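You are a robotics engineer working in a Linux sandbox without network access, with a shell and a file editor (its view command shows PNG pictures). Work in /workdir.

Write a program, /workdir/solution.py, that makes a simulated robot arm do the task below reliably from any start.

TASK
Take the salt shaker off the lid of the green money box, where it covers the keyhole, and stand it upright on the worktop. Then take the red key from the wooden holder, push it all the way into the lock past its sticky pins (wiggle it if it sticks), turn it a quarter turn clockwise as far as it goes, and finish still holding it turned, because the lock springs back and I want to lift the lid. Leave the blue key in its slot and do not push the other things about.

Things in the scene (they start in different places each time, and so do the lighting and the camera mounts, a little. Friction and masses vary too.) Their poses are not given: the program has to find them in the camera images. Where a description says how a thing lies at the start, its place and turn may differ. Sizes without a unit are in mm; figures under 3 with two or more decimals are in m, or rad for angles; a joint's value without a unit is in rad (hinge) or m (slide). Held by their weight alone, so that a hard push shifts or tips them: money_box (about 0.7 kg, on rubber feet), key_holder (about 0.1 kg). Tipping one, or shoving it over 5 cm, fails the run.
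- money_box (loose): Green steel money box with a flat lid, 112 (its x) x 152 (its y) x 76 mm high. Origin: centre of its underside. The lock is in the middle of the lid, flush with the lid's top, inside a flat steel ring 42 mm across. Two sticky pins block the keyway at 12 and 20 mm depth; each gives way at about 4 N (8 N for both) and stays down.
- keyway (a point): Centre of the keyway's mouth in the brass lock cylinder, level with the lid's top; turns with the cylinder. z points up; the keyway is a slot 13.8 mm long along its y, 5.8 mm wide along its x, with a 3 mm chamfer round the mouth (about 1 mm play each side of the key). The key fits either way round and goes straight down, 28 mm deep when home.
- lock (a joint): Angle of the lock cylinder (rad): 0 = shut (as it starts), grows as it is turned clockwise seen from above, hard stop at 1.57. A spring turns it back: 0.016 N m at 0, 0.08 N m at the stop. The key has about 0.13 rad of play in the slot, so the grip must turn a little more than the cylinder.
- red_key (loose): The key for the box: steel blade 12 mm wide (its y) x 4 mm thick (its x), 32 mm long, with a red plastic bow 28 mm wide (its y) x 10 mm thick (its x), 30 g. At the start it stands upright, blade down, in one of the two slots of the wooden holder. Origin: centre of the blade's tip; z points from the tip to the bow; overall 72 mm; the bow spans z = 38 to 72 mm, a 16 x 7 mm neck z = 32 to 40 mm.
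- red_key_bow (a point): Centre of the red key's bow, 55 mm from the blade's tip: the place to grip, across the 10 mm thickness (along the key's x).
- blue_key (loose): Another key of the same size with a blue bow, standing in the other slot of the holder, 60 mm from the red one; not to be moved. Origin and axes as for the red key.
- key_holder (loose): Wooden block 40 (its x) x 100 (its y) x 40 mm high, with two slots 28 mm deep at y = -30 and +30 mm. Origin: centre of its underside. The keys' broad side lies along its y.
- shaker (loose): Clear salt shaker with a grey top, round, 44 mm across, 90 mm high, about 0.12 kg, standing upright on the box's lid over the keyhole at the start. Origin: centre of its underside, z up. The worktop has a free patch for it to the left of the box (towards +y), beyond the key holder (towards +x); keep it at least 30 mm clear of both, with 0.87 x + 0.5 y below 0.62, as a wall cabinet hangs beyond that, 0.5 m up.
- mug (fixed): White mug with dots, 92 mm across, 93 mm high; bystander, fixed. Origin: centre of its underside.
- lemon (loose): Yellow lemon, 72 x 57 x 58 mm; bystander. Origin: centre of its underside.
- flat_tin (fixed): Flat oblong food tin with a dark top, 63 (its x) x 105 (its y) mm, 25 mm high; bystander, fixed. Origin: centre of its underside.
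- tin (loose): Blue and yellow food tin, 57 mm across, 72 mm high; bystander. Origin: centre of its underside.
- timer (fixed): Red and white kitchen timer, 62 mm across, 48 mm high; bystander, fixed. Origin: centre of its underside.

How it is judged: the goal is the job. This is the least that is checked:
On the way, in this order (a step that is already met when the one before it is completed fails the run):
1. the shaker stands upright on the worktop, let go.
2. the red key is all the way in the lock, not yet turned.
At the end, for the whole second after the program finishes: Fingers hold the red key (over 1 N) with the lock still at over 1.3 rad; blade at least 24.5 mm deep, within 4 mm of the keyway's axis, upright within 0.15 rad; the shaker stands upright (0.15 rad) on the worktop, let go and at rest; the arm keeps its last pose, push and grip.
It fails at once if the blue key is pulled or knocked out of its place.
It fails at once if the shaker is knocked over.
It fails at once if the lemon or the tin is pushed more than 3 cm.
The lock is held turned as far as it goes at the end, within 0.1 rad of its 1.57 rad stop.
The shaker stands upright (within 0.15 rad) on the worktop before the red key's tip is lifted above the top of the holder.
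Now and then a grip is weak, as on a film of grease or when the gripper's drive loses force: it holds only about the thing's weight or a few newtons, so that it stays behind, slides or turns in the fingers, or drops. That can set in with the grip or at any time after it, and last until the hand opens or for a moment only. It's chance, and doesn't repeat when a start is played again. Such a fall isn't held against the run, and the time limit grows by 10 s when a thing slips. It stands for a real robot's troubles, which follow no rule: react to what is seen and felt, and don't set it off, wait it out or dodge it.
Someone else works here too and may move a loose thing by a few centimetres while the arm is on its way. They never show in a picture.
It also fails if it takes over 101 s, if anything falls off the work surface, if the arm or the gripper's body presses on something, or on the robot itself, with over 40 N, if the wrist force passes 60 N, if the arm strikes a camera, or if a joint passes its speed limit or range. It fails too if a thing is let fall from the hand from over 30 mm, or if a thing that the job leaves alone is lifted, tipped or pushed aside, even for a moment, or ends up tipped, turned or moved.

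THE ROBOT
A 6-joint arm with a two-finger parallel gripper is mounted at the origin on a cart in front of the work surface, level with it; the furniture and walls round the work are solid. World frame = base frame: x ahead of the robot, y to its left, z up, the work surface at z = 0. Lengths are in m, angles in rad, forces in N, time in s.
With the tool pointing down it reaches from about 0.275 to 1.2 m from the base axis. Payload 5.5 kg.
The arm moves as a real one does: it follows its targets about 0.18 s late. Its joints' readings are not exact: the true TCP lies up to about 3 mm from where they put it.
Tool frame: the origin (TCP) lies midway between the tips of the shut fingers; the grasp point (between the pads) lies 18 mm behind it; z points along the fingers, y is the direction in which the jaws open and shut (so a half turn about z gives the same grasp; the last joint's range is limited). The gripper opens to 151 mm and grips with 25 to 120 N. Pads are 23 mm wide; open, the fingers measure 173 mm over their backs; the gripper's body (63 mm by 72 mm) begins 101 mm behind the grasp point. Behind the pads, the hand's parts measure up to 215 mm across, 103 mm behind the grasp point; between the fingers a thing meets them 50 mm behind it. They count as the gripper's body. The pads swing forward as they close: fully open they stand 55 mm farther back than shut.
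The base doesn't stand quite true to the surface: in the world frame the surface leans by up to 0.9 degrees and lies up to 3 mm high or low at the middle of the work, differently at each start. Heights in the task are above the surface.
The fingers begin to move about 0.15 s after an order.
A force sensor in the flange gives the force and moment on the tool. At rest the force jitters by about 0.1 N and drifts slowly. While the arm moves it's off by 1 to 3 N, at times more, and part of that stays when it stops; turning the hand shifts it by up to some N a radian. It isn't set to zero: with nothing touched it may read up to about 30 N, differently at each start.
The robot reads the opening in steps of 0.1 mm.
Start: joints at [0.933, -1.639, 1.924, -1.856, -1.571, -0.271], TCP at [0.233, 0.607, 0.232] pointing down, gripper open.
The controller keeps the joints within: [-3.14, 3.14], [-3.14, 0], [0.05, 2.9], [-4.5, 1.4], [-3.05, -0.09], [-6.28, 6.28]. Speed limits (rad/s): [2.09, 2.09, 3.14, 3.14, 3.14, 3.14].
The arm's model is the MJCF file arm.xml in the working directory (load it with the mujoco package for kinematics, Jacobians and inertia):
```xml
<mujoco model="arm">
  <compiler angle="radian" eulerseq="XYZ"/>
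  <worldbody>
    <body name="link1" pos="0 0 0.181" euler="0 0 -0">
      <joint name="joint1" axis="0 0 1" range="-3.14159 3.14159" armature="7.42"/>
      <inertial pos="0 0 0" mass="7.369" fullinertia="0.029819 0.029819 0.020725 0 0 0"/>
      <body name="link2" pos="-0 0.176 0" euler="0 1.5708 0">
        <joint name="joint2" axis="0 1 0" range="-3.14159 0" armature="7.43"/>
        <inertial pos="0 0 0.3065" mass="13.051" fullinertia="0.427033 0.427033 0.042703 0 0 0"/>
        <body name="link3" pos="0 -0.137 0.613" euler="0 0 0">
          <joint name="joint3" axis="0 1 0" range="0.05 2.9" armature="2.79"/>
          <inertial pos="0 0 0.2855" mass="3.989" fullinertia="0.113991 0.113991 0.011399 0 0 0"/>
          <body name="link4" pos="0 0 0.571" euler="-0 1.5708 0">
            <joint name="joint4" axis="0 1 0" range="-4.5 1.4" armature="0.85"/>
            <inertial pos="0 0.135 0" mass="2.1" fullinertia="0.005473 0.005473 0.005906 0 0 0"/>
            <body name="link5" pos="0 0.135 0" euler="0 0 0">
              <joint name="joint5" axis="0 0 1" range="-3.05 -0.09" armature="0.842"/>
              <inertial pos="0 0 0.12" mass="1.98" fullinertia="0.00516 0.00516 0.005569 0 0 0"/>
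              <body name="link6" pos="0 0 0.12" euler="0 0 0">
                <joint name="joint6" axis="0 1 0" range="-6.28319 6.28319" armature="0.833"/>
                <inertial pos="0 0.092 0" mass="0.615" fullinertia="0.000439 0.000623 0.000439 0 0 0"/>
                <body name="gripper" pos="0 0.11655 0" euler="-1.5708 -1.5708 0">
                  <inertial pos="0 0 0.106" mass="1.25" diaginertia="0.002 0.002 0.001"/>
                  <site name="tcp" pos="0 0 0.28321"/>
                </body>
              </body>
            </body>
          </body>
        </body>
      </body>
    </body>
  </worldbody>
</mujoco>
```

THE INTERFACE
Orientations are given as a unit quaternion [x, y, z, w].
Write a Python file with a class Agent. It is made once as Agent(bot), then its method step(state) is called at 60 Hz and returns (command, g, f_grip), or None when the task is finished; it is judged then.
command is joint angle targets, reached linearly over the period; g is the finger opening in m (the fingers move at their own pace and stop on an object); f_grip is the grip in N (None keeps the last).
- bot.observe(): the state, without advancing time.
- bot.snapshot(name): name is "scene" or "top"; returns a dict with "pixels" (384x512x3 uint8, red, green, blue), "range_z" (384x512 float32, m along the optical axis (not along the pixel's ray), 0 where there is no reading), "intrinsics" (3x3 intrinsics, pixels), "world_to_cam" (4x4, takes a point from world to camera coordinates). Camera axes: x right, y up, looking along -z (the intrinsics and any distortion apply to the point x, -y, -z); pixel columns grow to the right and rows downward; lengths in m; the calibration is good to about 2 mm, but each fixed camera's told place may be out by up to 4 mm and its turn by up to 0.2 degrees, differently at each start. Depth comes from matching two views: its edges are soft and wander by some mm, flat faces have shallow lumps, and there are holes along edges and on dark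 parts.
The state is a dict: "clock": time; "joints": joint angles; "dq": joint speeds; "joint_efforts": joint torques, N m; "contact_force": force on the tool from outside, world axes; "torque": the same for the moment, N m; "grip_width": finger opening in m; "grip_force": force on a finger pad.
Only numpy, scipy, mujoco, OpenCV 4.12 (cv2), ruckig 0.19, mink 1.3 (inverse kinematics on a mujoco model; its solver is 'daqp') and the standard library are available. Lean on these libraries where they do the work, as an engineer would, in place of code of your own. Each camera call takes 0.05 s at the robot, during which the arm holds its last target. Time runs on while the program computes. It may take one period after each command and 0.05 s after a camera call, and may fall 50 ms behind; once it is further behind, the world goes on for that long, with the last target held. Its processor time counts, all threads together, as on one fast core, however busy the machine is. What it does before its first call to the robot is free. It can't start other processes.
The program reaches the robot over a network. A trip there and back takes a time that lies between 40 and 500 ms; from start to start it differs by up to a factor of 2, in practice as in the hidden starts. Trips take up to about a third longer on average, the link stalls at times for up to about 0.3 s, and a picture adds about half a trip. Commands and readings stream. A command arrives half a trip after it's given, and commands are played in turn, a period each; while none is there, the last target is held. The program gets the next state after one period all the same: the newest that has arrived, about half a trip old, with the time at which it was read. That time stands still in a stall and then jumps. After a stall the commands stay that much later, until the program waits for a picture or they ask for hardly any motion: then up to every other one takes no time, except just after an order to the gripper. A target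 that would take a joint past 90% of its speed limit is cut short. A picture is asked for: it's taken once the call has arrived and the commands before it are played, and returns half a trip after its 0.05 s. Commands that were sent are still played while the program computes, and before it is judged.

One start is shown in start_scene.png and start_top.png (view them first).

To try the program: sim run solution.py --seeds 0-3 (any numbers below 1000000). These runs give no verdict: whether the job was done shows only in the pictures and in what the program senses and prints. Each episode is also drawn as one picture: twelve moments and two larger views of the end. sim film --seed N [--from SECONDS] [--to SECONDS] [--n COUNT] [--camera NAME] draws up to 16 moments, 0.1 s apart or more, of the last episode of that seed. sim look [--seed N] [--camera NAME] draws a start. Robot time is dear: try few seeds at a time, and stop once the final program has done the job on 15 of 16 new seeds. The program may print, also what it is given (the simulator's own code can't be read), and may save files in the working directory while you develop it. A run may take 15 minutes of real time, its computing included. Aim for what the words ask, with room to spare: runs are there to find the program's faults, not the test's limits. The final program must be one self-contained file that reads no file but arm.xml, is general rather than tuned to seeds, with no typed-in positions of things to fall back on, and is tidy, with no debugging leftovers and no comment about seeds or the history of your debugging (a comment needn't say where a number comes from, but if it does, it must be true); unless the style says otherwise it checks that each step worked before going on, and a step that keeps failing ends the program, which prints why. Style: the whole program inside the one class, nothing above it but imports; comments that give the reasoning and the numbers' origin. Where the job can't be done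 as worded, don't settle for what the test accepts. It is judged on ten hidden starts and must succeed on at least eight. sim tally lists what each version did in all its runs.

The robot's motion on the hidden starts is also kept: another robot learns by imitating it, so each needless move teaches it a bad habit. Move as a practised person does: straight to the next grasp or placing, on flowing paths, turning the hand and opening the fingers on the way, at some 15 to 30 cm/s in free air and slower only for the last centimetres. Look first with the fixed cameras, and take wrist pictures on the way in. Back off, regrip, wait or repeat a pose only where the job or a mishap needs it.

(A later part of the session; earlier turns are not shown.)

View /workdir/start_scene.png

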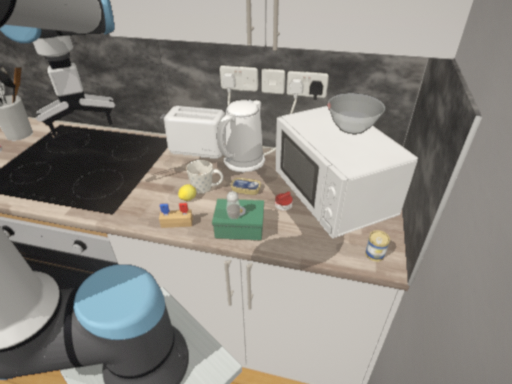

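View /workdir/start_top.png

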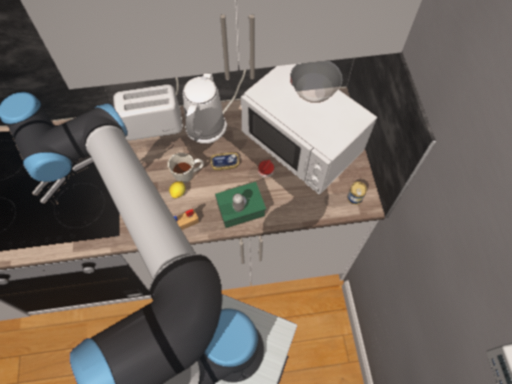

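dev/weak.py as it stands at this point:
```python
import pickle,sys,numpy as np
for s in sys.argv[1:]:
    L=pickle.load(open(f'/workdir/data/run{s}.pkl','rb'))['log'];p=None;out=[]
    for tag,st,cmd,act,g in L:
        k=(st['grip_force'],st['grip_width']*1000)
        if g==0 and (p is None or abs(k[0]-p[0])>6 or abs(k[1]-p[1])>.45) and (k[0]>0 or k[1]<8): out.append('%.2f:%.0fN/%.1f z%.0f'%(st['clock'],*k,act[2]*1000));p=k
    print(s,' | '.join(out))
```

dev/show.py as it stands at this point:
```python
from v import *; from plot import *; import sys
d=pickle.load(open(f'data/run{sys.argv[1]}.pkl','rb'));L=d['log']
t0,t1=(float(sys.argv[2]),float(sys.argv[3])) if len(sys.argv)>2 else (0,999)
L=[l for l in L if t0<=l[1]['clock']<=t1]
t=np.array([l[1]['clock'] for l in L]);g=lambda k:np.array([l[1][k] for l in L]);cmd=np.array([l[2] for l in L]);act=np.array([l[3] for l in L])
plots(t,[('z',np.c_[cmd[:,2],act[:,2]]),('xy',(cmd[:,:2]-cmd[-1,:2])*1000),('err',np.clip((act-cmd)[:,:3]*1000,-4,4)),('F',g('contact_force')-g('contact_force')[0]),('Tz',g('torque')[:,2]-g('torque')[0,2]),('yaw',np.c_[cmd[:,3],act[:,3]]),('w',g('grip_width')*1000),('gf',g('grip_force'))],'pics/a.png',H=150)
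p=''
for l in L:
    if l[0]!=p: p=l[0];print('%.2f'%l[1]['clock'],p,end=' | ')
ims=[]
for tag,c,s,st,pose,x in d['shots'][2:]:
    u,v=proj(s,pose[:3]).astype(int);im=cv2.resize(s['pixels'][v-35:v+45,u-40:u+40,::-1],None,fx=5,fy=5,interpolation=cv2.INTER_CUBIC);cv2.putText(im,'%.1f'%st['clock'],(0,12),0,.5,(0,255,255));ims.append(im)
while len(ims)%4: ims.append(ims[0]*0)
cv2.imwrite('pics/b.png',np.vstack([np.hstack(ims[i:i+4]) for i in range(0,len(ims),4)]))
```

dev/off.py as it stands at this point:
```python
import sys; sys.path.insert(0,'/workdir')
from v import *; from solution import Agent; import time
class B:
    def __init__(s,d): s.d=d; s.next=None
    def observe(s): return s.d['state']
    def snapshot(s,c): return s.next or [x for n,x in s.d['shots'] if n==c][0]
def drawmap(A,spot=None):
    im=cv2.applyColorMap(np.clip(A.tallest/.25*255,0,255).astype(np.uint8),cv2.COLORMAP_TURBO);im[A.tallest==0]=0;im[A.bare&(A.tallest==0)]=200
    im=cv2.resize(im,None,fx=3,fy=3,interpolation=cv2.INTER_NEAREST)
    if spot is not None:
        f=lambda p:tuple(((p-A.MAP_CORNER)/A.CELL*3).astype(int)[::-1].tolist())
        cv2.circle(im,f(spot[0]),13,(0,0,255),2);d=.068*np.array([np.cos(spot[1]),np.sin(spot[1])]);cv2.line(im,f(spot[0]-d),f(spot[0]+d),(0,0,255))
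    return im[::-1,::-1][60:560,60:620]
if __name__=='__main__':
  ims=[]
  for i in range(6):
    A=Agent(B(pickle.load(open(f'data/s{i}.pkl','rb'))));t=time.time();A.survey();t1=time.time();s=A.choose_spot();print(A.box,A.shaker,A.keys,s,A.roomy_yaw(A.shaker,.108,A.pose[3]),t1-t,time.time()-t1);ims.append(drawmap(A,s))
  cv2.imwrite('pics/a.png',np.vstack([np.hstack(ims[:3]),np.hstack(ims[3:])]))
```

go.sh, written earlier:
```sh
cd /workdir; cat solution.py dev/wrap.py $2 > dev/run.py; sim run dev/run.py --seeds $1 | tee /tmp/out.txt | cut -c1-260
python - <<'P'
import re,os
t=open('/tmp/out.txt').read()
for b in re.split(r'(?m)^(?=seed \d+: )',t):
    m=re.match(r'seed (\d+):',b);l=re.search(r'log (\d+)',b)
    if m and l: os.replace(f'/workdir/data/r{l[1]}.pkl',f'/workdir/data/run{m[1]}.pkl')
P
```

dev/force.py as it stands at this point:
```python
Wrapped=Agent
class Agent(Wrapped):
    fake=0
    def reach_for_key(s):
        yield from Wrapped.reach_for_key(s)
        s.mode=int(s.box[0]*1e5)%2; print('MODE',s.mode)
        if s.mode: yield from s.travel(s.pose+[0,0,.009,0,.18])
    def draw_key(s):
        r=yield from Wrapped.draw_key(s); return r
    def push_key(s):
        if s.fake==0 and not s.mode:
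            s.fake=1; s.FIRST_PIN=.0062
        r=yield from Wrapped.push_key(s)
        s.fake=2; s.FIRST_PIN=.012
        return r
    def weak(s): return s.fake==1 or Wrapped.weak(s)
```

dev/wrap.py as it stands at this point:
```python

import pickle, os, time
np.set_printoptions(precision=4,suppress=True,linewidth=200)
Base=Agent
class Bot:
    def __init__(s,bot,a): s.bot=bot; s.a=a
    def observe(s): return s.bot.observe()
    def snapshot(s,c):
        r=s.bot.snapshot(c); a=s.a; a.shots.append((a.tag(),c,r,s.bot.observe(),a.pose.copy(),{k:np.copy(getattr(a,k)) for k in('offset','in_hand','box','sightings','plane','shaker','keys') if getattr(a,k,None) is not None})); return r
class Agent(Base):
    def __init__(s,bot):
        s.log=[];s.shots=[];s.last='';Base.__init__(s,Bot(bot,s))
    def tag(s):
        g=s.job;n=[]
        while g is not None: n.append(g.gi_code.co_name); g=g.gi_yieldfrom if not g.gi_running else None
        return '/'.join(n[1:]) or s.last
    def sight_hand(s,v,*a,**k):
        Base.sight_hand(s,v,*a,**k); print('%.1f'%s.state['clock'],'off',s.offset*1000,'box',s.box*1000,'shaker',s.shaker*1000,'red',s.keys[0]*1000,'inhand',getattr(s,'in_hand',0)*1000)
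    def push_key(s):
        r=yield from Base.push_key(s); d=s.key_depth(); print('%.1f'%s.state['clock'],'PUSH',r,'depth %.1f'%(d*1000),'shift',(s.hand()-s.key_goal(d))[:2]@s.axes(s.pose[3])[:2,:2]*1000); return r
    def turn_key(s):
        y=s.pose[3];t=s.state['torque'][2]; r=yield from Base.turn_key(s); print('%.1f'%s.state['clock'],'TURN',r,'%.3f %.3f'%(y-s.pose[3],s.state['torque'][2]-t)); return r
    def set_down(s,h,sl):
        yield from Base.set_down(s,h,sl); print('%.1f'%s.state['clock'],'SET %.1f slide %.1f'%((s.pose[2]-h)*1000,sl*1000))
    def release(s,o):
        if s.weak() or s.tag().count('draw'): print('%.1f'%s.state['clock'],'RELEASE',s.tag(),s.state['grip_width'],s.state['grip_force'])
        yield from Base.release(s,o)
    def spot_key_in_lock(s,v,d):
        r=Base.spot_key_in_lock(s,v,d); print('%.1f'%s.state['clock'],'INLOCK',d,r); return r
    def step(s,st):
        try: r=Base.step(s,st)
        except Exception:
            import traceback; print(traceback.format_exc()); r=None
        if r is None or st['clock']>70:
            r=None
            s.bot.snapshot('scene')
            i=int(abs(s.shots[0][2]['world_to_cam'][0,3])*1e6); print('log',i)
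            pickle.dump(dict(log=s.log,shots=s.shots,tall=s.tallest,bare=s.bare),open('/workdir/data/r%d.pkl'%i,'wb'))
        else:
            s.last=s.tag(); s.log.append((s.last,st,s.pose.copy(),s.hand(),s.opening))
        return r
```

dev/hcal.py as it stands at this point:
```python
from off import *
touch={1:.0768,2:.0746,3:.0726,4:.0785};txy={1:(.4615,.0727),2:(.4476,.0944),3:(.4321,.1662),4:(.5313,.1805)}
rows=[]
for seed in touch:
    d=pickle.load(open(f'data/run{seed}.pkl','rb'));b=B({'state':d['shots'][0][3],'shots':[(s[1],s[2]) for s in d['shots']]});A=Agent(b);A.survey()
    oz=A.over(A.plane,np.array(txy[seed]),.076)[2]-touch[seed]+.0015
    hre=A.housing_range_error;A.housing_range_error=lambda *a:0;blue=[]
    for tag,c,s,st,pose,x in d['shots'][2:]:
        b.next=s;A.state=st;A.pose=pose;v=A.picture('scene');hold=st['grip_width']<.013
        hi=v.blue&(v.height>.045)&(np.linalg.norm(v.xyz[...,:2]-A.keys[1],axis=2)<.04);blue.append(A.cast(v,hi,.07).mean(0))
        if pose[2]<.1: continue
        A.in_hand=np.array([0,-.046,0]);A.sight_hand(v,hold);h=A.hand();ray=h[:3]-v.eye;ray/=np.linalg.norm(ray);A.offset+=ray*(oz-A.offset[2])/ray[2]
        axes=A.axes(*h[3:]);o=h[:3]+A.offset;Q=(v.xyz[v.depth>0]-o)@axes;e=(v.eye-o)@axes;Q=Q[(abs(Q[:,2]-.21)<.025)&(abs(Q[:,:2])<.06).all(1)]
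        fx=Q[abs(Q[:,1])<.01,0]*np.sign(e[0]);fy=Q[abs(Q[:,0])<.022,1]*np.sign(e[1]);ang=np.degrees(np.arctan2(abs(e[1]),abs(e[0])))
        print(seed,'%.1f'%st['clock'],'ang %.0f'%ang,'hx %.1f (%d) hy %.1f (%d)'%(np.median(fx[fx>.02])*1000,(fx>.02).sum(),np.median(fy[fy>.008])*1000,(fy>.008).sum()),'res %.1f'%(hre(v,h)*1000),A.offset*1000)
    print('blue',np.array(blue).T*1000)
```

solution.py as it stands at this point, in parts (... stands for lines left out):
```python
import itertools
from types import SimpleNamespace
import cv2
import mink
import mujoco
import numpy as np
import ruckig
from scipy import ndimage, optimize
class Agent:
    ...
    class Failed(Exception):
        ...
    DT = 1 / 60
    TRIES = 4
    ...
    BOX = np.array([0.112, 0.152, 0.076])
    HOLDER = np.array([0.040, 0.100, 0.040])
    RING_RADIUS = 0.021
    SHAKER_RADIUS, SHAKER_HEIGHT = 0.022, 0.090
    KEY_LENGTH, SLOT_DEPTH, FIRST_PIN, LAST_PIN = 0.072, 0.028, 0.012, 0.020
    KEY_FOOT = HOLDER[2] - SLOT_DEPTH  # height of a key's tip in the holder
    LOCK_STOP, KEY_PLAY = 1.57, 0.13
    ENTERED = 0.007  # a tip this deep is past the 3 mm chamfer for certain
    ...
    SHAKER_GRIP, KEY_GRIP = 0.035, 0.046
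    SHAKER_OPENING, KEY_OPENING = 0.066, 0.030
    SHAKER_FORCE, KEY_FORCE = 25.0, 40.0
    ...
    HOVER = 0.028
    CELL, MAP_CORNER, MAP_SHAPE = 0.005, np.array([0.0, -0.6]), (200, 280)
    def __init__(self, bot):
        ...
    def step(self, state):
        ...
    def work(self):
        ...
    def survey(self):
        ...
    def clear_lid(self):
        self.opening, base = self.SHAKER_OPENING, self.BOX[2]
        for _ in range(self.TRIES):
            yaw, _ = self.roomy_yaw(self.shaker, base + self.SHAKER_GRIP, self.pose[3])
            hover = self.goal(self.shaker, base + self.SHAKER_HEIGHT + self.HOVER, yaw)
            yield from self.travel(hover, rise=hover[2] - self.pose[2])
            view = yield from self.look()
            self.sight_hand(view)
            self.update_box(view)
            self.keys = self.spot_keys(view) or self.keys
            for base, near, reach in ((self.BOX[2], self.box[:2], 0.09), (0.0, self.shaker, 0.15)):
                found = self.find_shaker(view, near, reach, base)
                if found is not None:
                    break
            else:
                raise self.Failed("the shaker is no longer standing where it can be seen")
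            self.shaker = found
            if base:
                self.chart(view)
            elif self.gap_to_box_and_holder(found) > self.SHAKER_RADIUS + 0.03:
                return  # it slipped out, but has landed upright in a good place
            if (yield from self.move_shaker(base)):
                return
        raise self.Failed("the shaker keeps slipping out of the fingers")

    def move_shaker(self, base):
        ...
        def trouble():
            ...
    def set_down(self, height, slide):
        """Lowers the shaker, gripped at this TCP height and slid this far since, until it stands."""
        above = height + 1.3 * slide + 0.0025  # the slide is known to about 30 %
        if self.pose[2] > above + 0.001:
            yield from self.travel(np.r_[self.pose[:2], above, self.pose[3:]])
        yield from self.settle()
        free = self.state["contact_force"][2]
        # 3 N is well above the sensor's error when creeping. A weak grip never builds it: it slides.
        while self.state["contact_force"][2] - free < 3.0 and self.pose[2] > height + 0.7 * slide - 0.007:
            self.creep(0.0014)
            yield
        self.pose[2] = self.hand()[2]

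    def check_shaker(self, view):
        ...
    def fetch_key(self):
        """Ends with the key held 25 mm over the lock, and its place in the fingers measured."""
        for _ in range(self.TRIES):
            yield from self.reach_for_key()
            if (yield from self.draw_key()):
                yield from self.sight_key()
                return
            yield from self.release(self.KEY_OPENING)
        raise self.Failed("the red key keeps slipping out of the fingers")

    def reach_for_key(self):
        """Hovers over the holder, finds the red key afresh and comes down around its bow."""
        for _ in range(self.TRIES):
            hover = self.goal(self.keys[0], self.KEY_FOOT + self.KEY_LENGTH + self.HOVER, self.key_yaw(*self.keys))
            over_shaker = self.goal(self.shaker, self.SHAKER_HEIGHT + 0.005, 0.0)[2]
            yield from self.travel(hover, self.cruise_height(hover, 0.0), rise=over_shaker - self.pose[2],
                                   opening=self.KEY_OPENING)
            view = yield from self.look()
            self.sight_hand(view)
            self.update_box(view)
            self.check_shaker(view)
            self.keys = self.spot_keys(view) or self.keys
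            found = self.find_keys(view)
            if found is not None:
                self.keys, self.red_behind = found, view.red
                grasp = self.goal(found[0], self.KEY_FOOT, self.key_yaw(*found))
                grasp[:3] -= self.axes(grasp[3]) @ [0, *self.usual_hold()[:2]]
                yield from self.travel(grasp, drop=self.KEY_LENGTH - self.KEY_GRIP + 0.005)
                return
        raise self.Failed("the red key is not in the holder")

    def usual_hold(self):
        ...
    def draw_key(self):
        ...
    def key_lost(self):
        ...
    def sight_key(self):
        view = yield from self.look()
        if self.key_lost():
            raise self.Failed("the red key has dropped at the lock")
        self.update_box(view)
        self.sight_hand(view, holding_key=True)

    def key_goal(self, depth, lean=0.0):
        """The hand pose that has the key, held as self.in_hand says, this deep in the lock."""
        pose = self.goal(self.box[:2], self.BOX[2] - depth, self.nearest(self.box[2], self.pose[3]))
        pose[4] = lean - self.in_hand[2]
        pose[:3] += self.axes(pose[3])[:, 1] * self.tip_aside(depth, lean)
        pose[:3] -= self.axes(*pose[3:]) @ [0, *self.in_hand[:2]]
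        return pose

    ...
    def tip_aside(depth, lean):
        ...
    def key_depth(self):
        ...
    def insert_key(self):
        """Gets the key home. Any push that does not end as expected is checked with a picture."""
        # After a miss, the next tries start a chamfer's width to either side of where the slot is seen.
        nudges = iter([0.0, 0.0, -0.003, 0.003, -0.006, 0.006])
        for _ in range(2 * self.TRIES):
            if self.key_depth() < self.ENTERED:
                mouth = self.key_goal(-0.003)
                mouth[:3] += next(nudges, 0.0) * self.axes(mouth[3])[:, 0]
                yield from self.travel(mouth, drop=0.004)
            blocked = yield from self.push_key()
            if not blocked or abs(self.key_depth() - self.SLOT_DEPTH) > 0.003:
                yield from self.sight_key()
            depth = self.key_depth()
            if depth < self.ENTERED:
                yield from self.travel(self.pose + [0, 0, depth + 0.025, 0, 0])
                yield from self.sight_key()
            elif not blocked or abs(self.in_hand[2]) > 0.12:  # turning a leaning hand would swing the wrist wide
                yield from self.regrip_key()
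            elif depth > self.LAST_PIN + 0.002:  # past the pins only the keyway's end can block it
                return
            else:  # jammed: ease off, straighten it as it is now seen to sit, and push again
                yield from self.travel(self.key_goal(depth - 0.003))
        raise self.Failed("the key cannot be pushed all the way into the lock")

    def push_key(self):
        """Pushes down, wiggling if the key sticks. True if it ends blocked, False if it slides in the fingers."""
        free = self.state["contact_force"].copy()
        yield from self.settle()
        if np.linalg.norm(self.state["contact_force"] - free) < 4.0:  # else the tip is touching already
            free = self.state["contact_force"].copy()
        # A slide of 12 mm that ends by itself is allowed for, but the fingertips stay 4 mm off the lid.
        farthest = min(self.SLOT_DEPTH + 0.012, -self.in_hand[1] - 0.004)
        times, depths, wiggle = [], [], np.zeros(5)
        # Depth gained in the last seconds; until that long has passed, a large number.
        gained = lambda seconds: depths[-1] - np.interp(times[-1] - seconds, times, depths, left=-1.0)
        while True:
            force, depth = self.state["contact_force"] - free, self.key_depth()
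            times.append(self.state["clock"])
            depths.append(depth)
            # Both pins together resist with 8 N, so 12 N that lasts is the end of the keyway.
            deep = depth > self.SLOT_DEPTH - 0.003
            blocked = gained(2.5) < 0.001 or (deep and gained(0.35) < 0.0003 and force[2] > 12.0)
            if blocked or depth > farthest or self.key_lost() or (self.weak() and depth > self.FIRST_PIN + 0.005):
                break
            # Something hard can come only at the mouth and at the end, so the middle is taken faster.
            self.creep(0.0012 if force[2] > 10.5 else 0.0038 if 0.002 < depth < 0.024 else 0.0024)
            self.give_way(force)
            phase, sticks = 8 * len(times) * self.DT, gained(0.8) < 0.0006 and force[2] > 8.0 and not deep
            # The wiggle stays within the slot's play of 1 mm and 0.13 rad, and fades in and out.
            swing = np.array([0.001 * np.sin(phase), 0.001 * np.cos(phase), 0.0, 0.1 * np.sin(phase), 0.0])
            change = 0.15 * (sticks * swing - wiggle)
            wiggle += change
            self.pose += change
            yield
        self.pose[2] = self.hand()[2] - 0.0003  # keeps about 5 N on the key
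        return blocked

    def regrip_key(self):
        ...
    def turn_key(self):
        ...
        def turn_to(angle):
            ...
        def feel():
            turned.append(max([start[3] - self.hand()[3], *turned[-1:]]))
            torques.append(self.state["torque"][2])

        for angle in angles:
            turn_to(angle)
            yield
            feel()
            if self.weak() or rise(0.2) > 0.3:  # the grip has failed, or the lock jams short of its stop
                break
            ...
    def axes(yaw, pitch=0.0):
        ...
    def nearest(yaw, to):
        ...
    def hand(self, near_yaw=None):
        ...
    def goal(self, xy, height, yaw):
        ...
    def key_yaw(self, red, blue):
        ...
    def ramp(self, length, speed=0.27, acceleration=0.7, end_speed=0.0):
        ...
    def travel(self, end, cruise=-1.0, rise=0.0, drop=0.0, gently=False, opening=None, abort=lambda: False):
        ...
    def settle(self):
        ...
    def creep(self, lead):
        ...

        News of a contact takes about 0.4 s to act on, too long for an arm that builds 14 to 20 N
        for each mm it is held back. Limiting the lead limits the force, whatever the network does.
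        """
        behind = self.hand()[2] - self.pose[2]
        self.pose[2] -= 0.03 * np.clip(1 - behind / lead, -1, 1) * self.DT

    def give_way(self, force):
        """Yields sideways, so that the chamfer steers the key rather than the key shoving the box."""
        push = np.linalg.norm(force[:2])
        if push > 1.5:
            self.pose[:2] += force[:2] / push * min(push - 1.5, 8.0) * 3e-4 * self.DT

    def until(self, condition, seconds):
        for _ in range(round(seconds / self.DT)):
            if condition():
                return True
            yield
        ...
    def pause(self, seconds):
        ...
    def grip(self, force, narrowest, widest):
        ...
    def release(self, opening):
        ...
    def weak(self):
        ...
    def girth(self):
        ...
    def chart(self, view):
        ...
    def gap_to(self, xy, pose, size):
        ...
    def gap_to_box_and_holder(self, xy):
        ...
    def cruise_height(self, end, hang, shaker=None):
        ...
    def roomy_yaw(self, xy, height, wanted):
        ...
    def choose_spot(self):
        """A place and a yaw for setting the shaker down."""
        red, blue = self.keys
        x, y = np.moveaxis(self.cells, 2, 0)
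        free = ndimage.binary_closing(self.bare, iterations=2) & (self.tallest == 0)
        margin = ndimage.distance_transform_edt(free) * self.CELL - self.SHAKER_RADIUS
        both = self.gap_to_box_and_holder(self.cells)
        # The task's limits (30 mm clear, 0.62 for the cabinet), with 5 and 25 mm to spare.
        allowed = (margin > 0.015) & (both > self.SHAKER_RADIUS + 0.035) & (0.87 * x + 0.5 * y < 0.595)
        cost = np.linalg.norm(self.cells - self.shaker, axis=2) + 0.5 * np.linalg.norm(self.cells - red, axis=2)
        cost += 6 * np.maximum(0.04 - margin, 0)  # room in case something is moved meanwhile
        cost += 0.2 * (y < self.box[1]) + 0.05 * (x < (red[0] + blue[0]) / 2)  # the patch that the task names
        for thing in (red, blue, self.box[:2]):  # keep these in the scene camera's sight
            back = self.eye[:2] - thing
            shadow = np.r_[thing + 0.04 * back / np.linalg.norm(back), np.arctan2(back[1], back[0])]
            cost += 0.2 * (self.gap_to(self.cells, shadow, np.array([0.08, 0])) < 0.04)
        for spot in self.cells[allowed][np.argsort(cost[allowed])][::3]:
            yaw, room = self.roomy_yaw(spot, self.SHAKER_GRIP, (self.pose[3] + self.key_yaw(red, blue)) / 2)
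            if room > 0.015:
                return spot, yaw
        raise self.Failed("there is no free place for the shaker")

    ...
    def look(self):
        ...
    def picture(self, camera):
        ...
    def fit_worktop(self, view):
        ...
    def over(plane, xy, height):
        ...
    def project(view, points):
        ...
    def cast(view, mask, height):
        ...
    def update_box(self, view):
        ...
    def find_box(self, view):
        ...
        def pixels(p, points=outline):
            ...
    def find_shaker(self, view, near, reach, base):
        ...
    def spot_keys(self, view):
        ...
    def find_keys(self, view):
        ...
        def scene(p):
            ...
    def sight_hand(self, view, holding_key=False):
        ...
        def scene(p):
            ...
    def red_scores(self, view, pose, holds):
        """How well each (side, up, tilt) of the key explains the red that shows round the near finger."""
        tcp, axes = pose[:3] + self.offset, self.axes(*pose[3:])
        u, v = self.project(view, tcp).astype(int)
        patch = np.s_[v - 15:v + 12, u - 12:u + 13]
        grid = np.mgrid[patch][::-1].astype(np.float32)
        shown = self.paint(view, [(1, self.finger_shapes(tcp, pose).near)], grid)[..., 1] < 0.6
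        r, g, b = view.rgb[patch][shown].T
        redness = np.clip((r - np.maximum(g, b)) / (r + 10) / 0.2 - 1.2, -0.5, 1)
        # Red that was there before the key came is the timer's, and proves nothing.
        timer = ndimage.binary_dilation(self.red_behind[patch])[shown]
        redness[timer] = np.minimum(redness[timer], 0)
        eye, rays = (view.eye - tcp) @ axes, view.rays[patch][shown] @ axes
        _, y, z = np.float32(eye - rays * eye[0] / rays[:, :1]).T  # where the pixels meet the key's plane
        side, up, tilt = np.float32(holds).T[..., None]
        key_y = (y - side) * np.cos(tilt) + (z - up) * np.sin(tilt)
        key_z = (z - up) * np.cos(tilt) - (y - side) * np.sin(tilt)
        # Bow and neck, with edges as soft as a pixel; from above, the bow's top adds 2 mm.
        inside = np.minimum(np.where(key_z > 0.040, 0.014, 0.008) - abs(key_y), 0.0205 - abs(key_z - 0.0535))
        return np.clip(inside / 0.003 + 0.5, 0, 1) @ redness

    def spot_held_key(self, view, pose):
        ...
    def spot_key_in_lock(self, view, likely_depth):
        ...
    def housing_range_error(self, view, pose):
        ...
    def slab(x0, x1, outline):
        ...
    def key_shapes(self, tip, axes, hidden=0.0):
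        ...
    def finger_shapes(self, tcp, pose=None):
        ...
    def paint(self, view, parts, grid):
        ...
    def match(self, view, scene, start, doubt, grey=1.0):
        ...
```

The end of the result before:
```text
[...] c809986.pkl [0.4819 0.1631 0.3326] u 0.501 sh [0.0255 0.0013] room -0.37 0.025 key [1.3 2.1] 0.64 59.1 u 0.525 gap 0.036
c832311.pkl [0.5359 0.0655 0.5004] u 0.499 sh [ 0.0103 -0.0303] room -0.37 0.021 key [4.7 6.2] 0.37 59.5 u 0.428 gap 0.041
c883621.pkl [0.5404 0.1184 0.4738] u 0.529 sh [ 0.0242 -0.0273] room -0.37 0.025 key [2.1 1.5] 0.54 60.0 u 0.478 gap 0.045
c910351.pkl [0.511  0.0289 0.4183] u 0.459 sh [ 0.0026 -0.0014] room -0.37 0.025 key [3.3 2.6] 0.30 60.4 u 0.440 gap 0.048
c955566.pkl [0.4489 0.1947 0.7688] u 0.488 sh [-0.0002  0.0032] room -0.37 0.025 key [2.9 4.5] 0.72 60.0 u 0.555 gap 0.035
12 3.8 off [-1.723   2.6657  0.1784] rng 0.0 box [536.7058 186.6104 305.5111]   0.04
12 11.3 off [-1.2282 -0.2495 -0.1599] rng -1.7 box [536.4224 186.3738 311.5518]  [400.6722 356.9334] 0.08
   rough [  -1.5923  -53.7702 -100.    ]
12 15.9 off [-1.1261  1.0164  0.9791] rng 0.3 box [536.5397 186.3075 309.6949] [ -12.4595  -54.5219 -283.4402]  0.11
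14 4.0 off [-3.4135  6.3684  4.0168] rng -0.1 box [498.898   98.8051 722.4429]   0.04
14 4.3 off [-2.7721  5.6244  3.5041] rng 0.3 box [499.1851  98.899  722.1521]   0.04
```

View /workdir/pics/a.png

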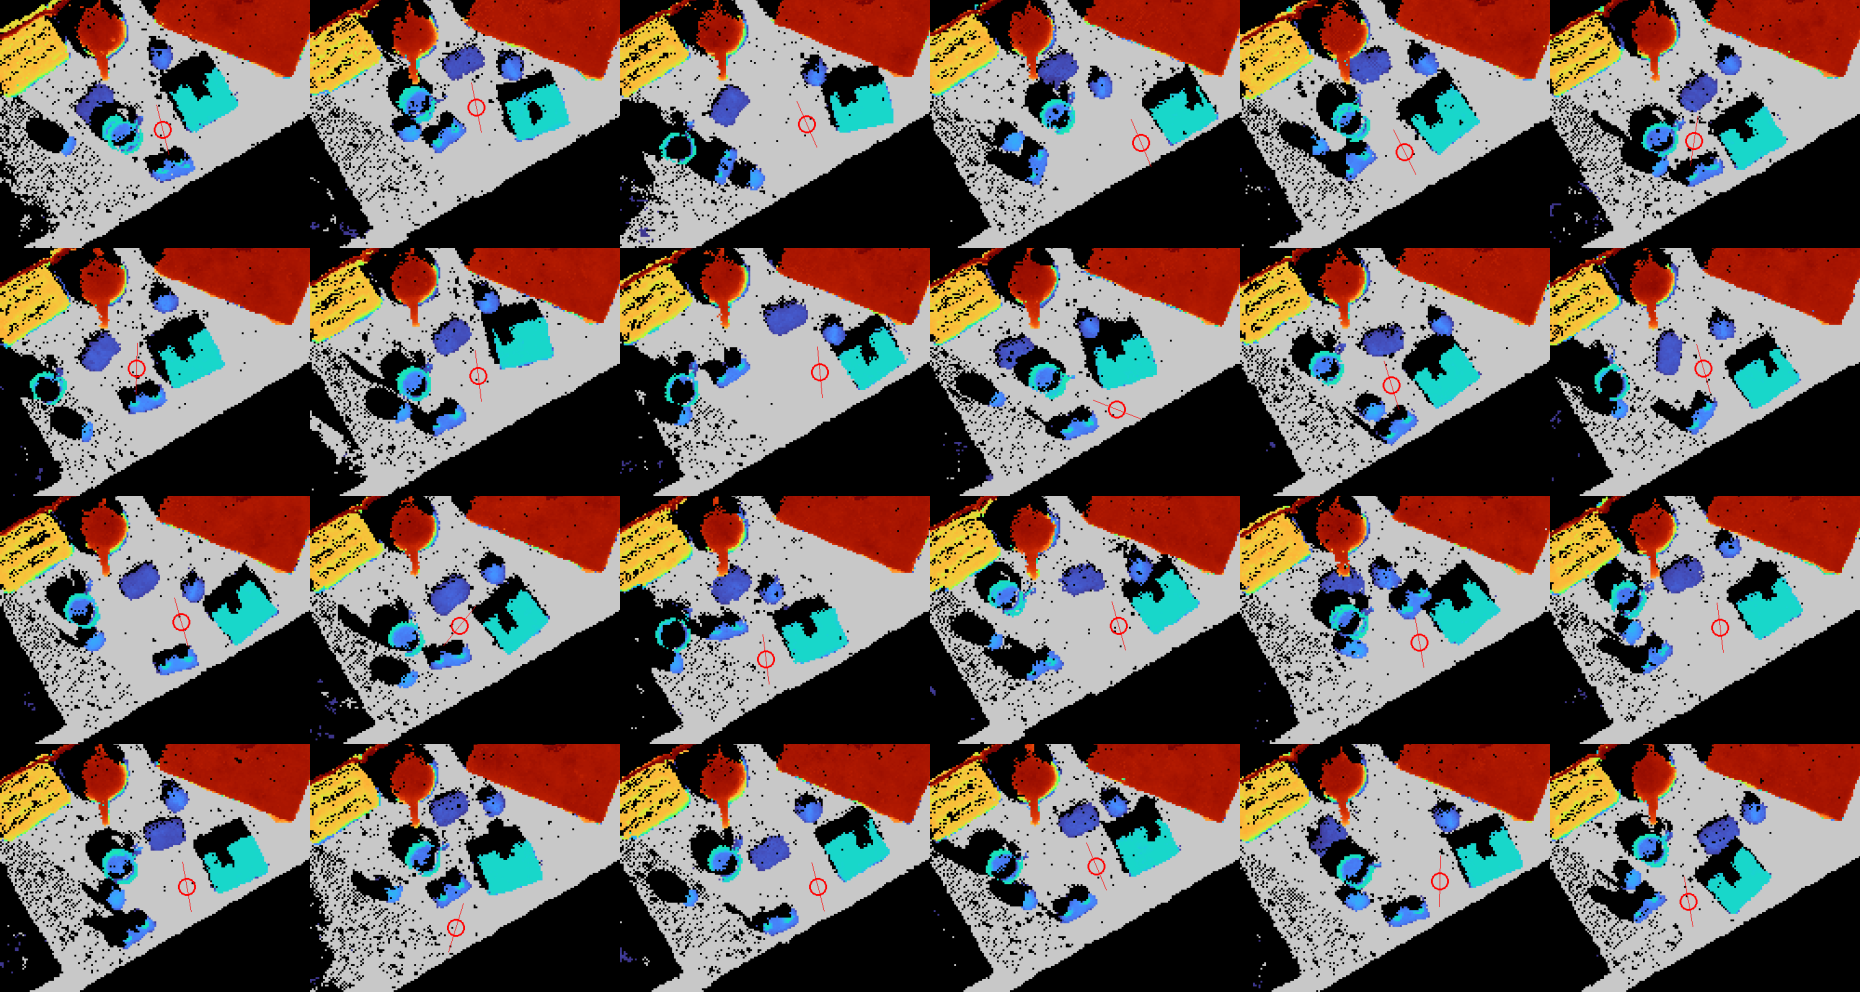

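```bash
cd /workdir; sed -i 's/0.05 \* (x < (red/0.1 * (x < (red/' solution.py; sed -i 's/s.mode=int(s.box\[0\]\*1e5)%2/s.mode=0/' dev/force.py; bash dev/go.sh 14-16 dev/force.py;  python dev/weak.py 14 15 16
```

```text
seed 14: ran (33.36 s, 0.12 s of it while the program computed)
  peaks (forces smoothed over 0.04 s; joint_speed as a share of its limit): {'wrist_N': 27.95, 'joint_speed': 0.49}
  printed:
    3.9 off [-3.5209  6.9141  3.9211] box [498.7343  98.4981 718.9185] shaker [523.9641 100.2356] red [399.297  199.4335] inhand 0
    9.6 SET -0.8 slide 0.4
    12.1 off [-1.937   5.4578  3.148 ] box [498.9071  98.7244 721.4551] shaker [512.5 272.5] red [397.781  196.6853] inhand 0
    MODE 0
    15.7 off [-2.8847  7.749   3.8671] box [498.9138  98.9335 716.1669] shaker [520.2602 268.3544] red [401.8393 200.0838] inhand [ -3.4628 -44.6002   0.    ]
    19.7 PUSH False depth 11.2 shift [-0.0424 -0.04  ]
    20.2 off [-1.9809  6.1872  2.7527] box [498.952   98.8598 715.6823] shaker [520.2602 268.3544] red [401.8393 200.0838] inhand [ -3.9111 -42.9774   0.    ]
    20.2 RELEASE insert_key/sight_key/look/pause/until 0.009486 11.570896357297897
    21.9 INLOCK 0.012 (np.float64(0.014), np.float64(-0.22))
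    27.6 PUSH True depth 30.7 shift [-0.0469 -0.4571]
    31.6 TURN True 1.874 0.116
    Done: the key is home and held against the lock's stop.
    log 50754
seed 15: ran (33.16 s, 0.22 s of it while the program computed)
  peaks (forces smoothed over 0.04 s; joint_speed as a share of its limit): {'wrist_N': 33.24, 'joint_speed': 0.38}
  printed:
    3.8 off [-2.7202 -0.2952  4.1624] box [549.9067  86.1811 225.9011] shaker [560.0393  82.4697] red [434.8989 428.8986] inhand 0
    9.4 SET -0.4 slide 0.4
    12.2 off [ 0.0048 -2.9443  2.5756] box [549.9011  86.397  222.8234] shaker [492.5 232.5] red [435.5015 428.8853] inhand 0
    MODE 0
    16.7 off [-1.5396  0.0207  4.0699] box [550.2012  86.474  218.4123] shaker [496.7722 230.2166] red [434.4728 431.1743] inhand [ -4.8037 -48.4187   0.    ]
    19.9 PUSH False depth 11.3 shift [ 0.1241 -0.0341]
    20.4 off [-2.4909 -0.4656  2.2255] box [550.291   86.5022 222.8735] shaker [496.7722 230.2166] red [434.4728 431.1743] inhand [ -6.6212 -49.057    0.    ]
    21.7 INLOCK 0.014342853479189108 (np.float64(0.018000000000000002), np.float64(-0.18))
    27.1 PUSH True depth 32.7 shift [ 0.3309 -0.1657]
    27.6 off [-1.7138 -0.3431  2.5239] box [550.1524  86.2029 224.3665] shaker [496.7722 230.2166] red [434.4728 431.1743] inhand [ -5.3964 -40.612    0.    ]
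    31.5 TURN True 1.852 0.153
    Done: the key is home and held against the lock's stop.
    log 61924
seed 16: ran (32.18 s, 0.23 s of it while the program computed)
  peaks (forces smoothed over 0.04 s; joint_speed as a share of its limit): {'wrist_N': 30.83, 'joint_speed': 0.37}
  printed:
    3.6 off [-0.2729  4.4215  1.8094] box [487.668  148.1496 406.5531] shaker [486.6801 144.3997] red [313.5232 353.1482] inhand 0
    9.0 SET -0.5 slide 0.4
    11.5 off [1.5729 1.882  1.2234] box [488.0342 148.4133 404.9591] shaker [437.5 287.5] red [315.2382 356.7723] inhand 0
    MODE 0
    15.6 off [0.3738 4.1799 0.8458] box [488.2886 148.5833 400.4793] shaker [439.8201 286.1937] red [316.4196 356.2434] inhand [ -3.2089 -46.3464   0.    ]
    19.1 PUSH False depth 11.3 shift [-0.2252  0.041 ]
    19.5 off [0.6606 3.7467 1.1429] box [488.405  148.5247 400.6154] shaker [439.8201 286.1937] red [316.4196 356.2434] inhand [ -4.0257 -45.9515   0.    ]
    20.8 INLOCK 0.012 (np.float64(0.016), np.float64(-0.2))
    26.1 PUSH True depth 31.6 shift [ 0.4479 -0.3578]
    26.6 off [0.692  3.901  1.4797] box [488.1647 148.2248 407.3485] shaker [439.8201 286.1937] red [316.4196 356.2434] inhand [ -7.489  -40.5511 -52.3499]
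    30.5 TURN True 1.852 0.221
    Done: the key is home and held against the lock's stop.
    log 62657
seed 14 drawn, picture: /workdir/pics/film_52_14.png
seed 15 drawn, picture: /workdir/pics/film_52_15.png
seed 16 drawn, picture: /workdir/pics/film_52_16.png
3 run
14 5.37:0N/43.8 z109 | 5.40:14N/38.6 z109 | 5.42:25N/37.6 z109 | 13.46:0N/10.4 z55 | 13.47:16N/9.2 z55 | 13.48:40N/8.1 z55 | 13.93:32N/8.5 z55 | 13.95:16N/9.3 z55 | 22.74:0N/15.0 z107 | 23.03:0N/12.4 z105 | 23.04:0N/11.2 z105 | 23.06:22N/9.0 z105 | 23.07:41N/8.2 z105
15 5.28:1N/45.1 z105 | 5.29:0N/42.3 z105 | 5.31:7N/39.8 z105 | 5.33:25N/38.4 z105 | 13.53:2N/10.4 z58 | 13.56:40N/7.8 z58 | 22.82:0N/11.2 z98 | 22.82:1N/10.0 z98 | 22.83:23N/9.0 z98 | 22.85:41N/8.2 z98
16 5.02:1N/43.7 z112 | 5.03:0N/41.0 z112 | 5.05:17N/38.6 z112 | 5.07:25N/37.9 z112 | 12.91:15N/9.2 z59 | 12.93:40N/8.0 z59 | 21.93:22N/9.0 z106 | 21.98:41N/8.2 z106
```

```bash
cd /workdir; python dev/show.py 15 7 40 >/dev/null
```

View /workdir/pics/a.png

View /workdir/pics/b.png

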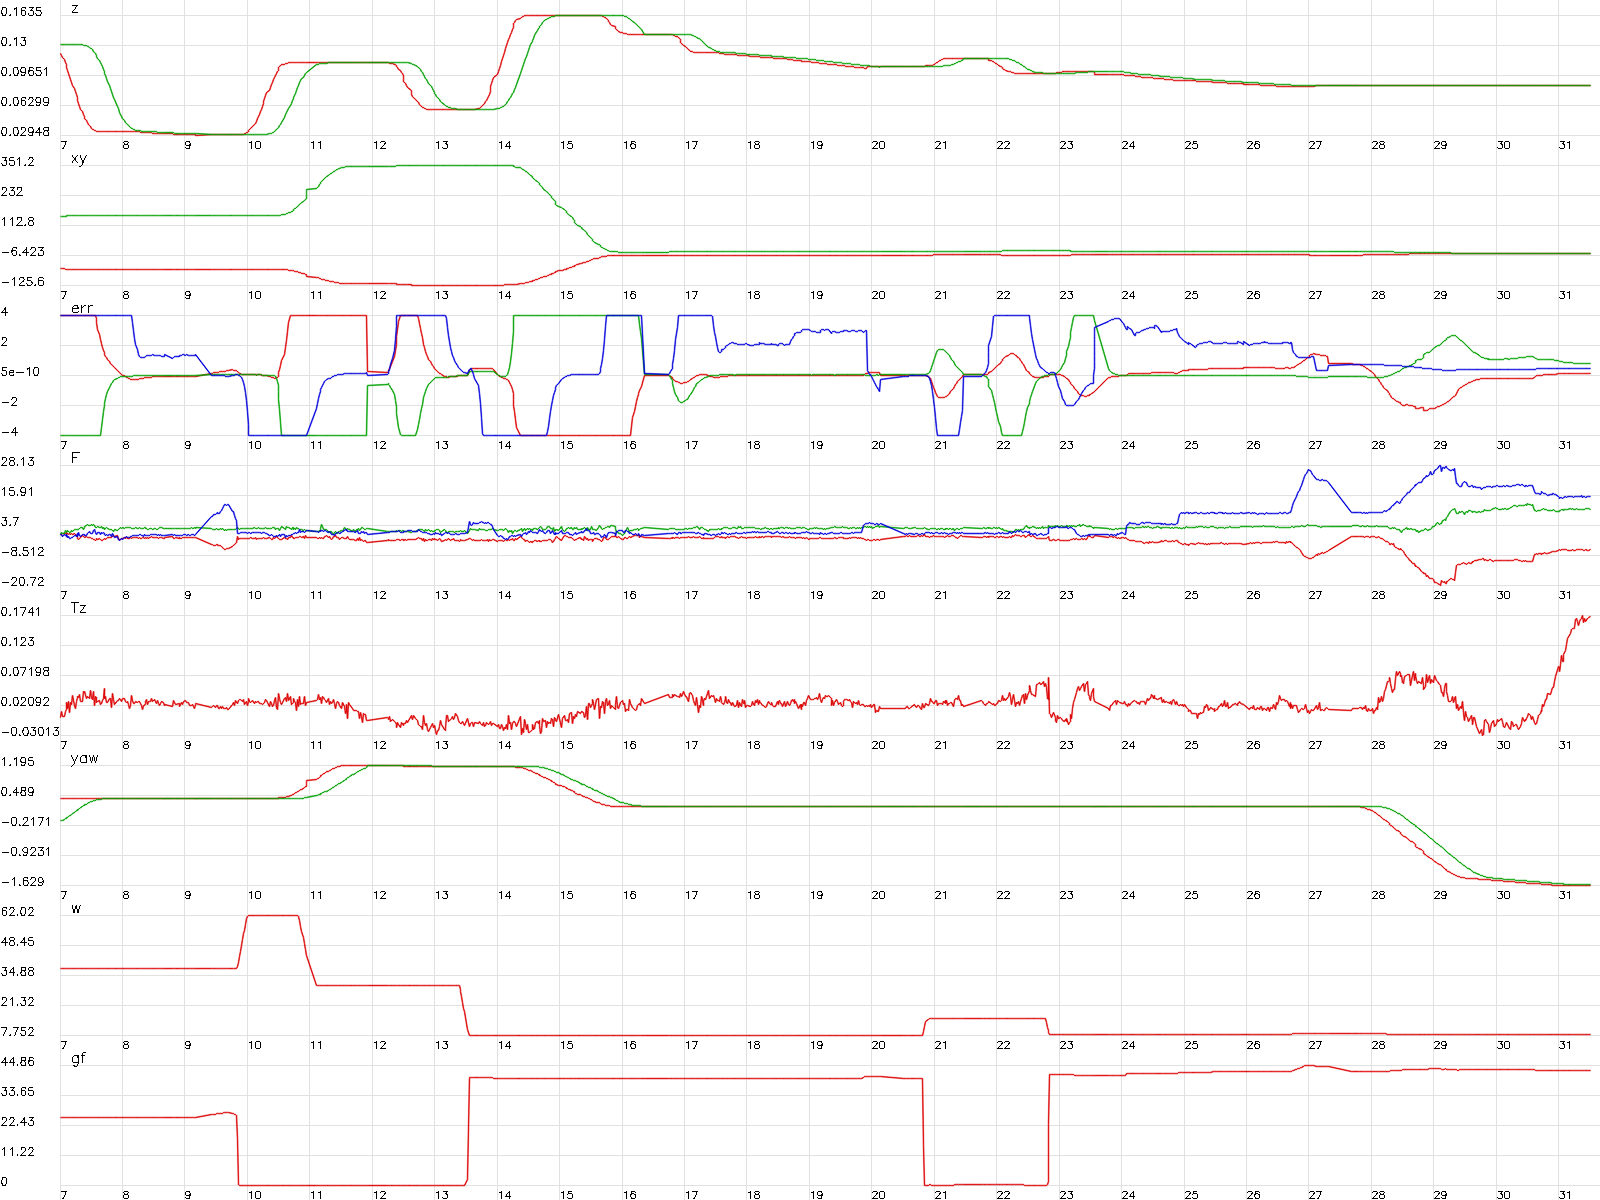

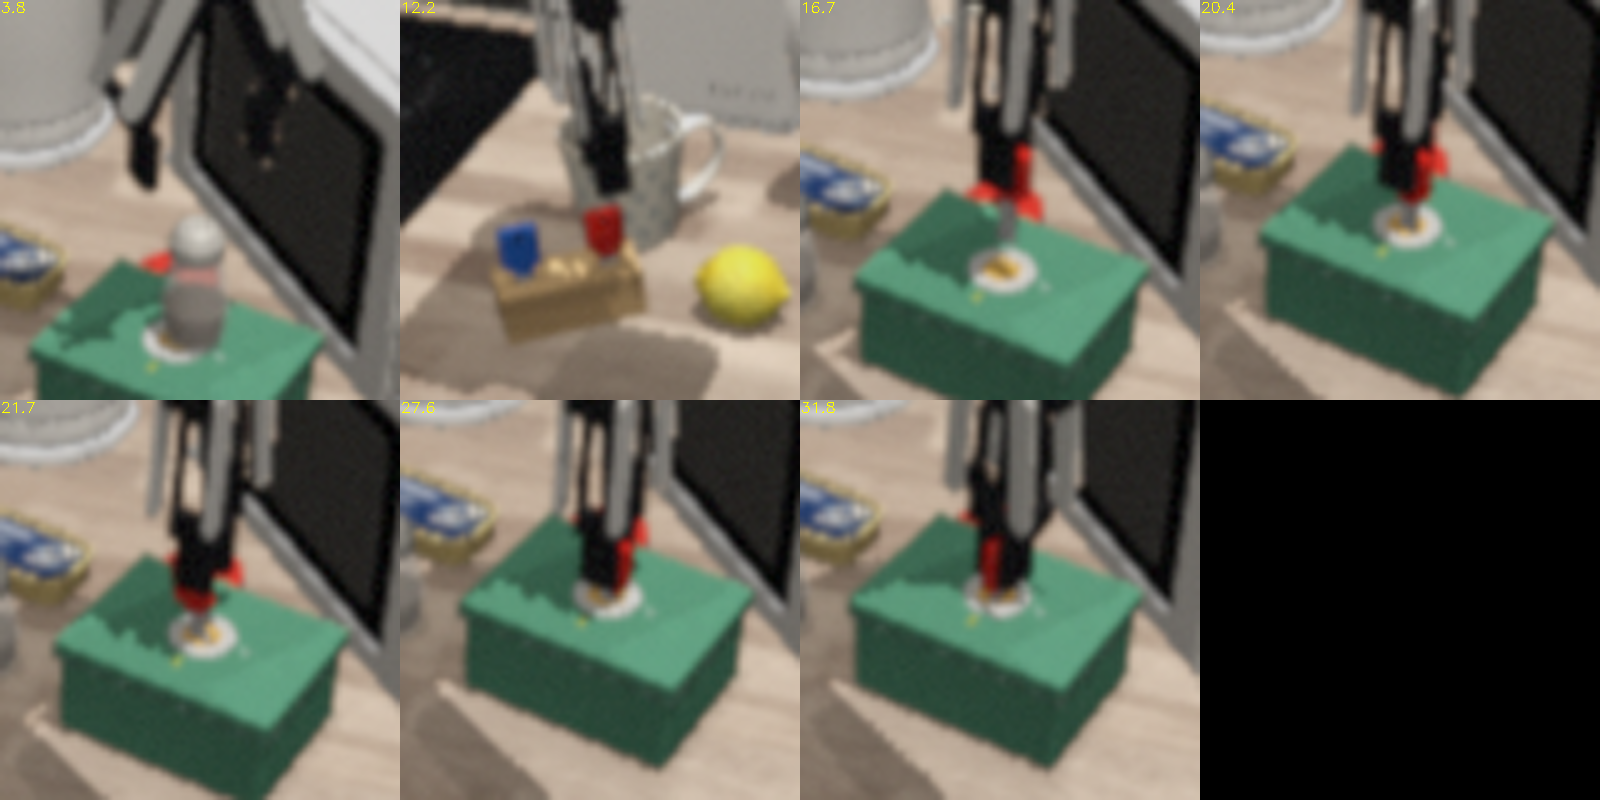

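```bash
cd /workdir; python - <<'E'
s=open('solution.py').read()
def rep(a,b):
    global s
    assert s.count(a)==1,a
    s=s.replace(a,b)
rep('''        # Bow and neck, with edges as soft as a pixel; from above, the bow's top adds 2 mm.
        inside = np.minimum(np.where(key_z > 0.040, 0.014, 0.008) - abs(key_y), 0.0205 - abs(key_z - 0.0535))
''','''        # Bow and neck, with edges as soft as a pixel. Seen from above, their thickness adds 3 mm at each end.
        inside = np.minimum(np.where(key_z > 0.038, 0.014, 0.008) - abs(key_y), 0.022 - abs(key_z - 0.052))
''')
rep('''                yield from self.sight_key()
            depth = self.key_depth()''','''                yield from self.sight_slide()
            depth = self.key_depth()''')
rep('''    def key_goal(''','''    def sight_slide(self):
        """Measures only how far the key has slid along the fingers: in the lock, little else of it shows."""
        view = yield from self.look()
        if self.key_lost():
            raise self.Failed("the red key has dropped at the lock")
        side, slide = np.mgrid[-0.004:0.0041:0.001, -0.008:0.0401:0.001].reshape(2, -1)
        scores = self.red_scores(view, self.hand(), self.in_hand + np.c_[side, slide, 0 * side])
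        self.in_hand[1] += slide[np.argmax(scores - 200 * abs(side) - 30 * abs(slide))]

    def key_goal(''')
rep('''        self.pose[2] = self.hand()[2] - 0.0003  # keeps about 5 N on the key''','''        self.pose[2] = self.hand()[2]  # the pads' spring keeps a few N on the key''')
rep('''            self.give_way(force)
''','''            self.pose[:2] += self.give_way(force, 1.5)
''')
rep('''    def give_way(self, force):
        """Yields sideways, so that the chamfer steers the key rather than the key shoving the box."""
        push = np.linalg.norm(force[:2])
        if push > 1.5:
            self.pose[:2] += force[:2] / push * min(push - 1.5, 8.0) * 3e-4 * self.DT
''','''    def give_way(self, force, doubt):
        """One period's sideways yield, so that the lock steers the key and the key does not shove the box.

        0.3 mm/s for each N beyond the sensor's doubt is slow enough not to swing with the delay.
        """
        push = max(np.linalg.norm(force[:2]), 1e-9)
        return force[:2] / push * np.clip(push - doubt, 0.0, 8.0) * 3e-4 * self.DT
''')
rep('''            feel()
            if self.weak() or rise''','''            feel()
            axis[:2] += self.give_way(self.state["contact_force"] - self.free, 2.0 + 3.0 * turned[-1])
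            if self.weak() or rise''')
rep('''        free = self.state["contact_force"].copy()
        yield from self.settle()
        if np.linalg.norm(self.state["contact_force"] - free) < 4.0:  # else the tip is touching already
            free = self.state["contact_force"].copy()
''','''        yield from self.settle()
        if np.linalg.norm(self.state["contact_force"] - self.free) < 4.0:  # else the key is touching already
            self.free = self.state["contact_force"].copy()
''')
rep('''self.state["contact_force"] - free, self.key_depth()''','''self.state["contact_force"] - self.free, self.key_depth()''')
rep('''        self.update_box(view)
        self.sight_hand(view, holding_key=True)
''','''        self.update_box(view)
        self.sight_hand(view, holding_key=True)
        self.free = self.state["contact_force"].copy()  # the sensor's zero for the work in the lock
''')
open('solution.py','w').write(s)
s=open('dev/wrap.py').read()
s=s.replace("    def step(s,st):","""    def sight_slide(s):
        d=s.key_depth(); yield from Base.sight_slide(s); print('%.1f'%s.state['clock'],'SLIDE depth %.1f -> %.1f'%(d*1000,s.key_depth()*1000))
    def step(s,st):""")
open('dev/wrap.py','w').write(s)
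E
cat > dev/slide.py <<'E'
from off import *
for seed,t,truth in ((15,27.6,28),(16,26.6,28),(10,27.9,28),(14,20.2,11),(15,20.4,11),(16,19.5,11),(8,21.1,12),(0,21.6,1),(11,21.2,0),(13,20.9,1),(14,21.9,-12),(15,21.7,-13),(16,20.8,-12)):
    d=pickle.load(open(f'data/run{seed}.pkl','rb'));b=B({'state':d['shots'][0][3],'shots':[(s[1],s[2]) for s in d['shots']]});A=Agent(b);A.survey()
    b.next=d['shots'][3][2];A.red_behind=A.picture('scene').red
    tag,c,s,st,pose,x=min(d['shots'],key=lambda s:abs(s[3]['clock']-t));b.next=s;b.d['state']=st;A.state=st;A.pose=pose;A.offset=x['offset'];A.in_hand=x['in_hand'];A.box=x['box'];d0=A.key_depth()
    if truth<0: print(seed,truth,A.spot_key_in_lock(A.picture('scene'),.012));continue
    list(A.sight_slide());print(seed,truth,'%.1f -> %.1f'%(d0*1000,A.key_depth()*1000))
E
python dev/slide.py
```

```text
15 28 32.3 -> 25.3
16 28 31.2 -> 25.2
10 28 34.9 -> 27.9
14 11 12.0 -> 9.0
15 11 11.9 -> 11.9
16 11 12.0 -> 10.0
8 12 17.4 -> 8.4
0 1 12.1 -> -1.8
11 0 -1.9 -> -1.9
13 1 1.5 -> 2.5
14 -12 (np.float64(0.012), np.float64(-0.22))
15 -13 (np.float64(0.013000000000000001), np.float64(-0.18))
16 -12 (np.float64(0.014), np.float64(-0.2))
```

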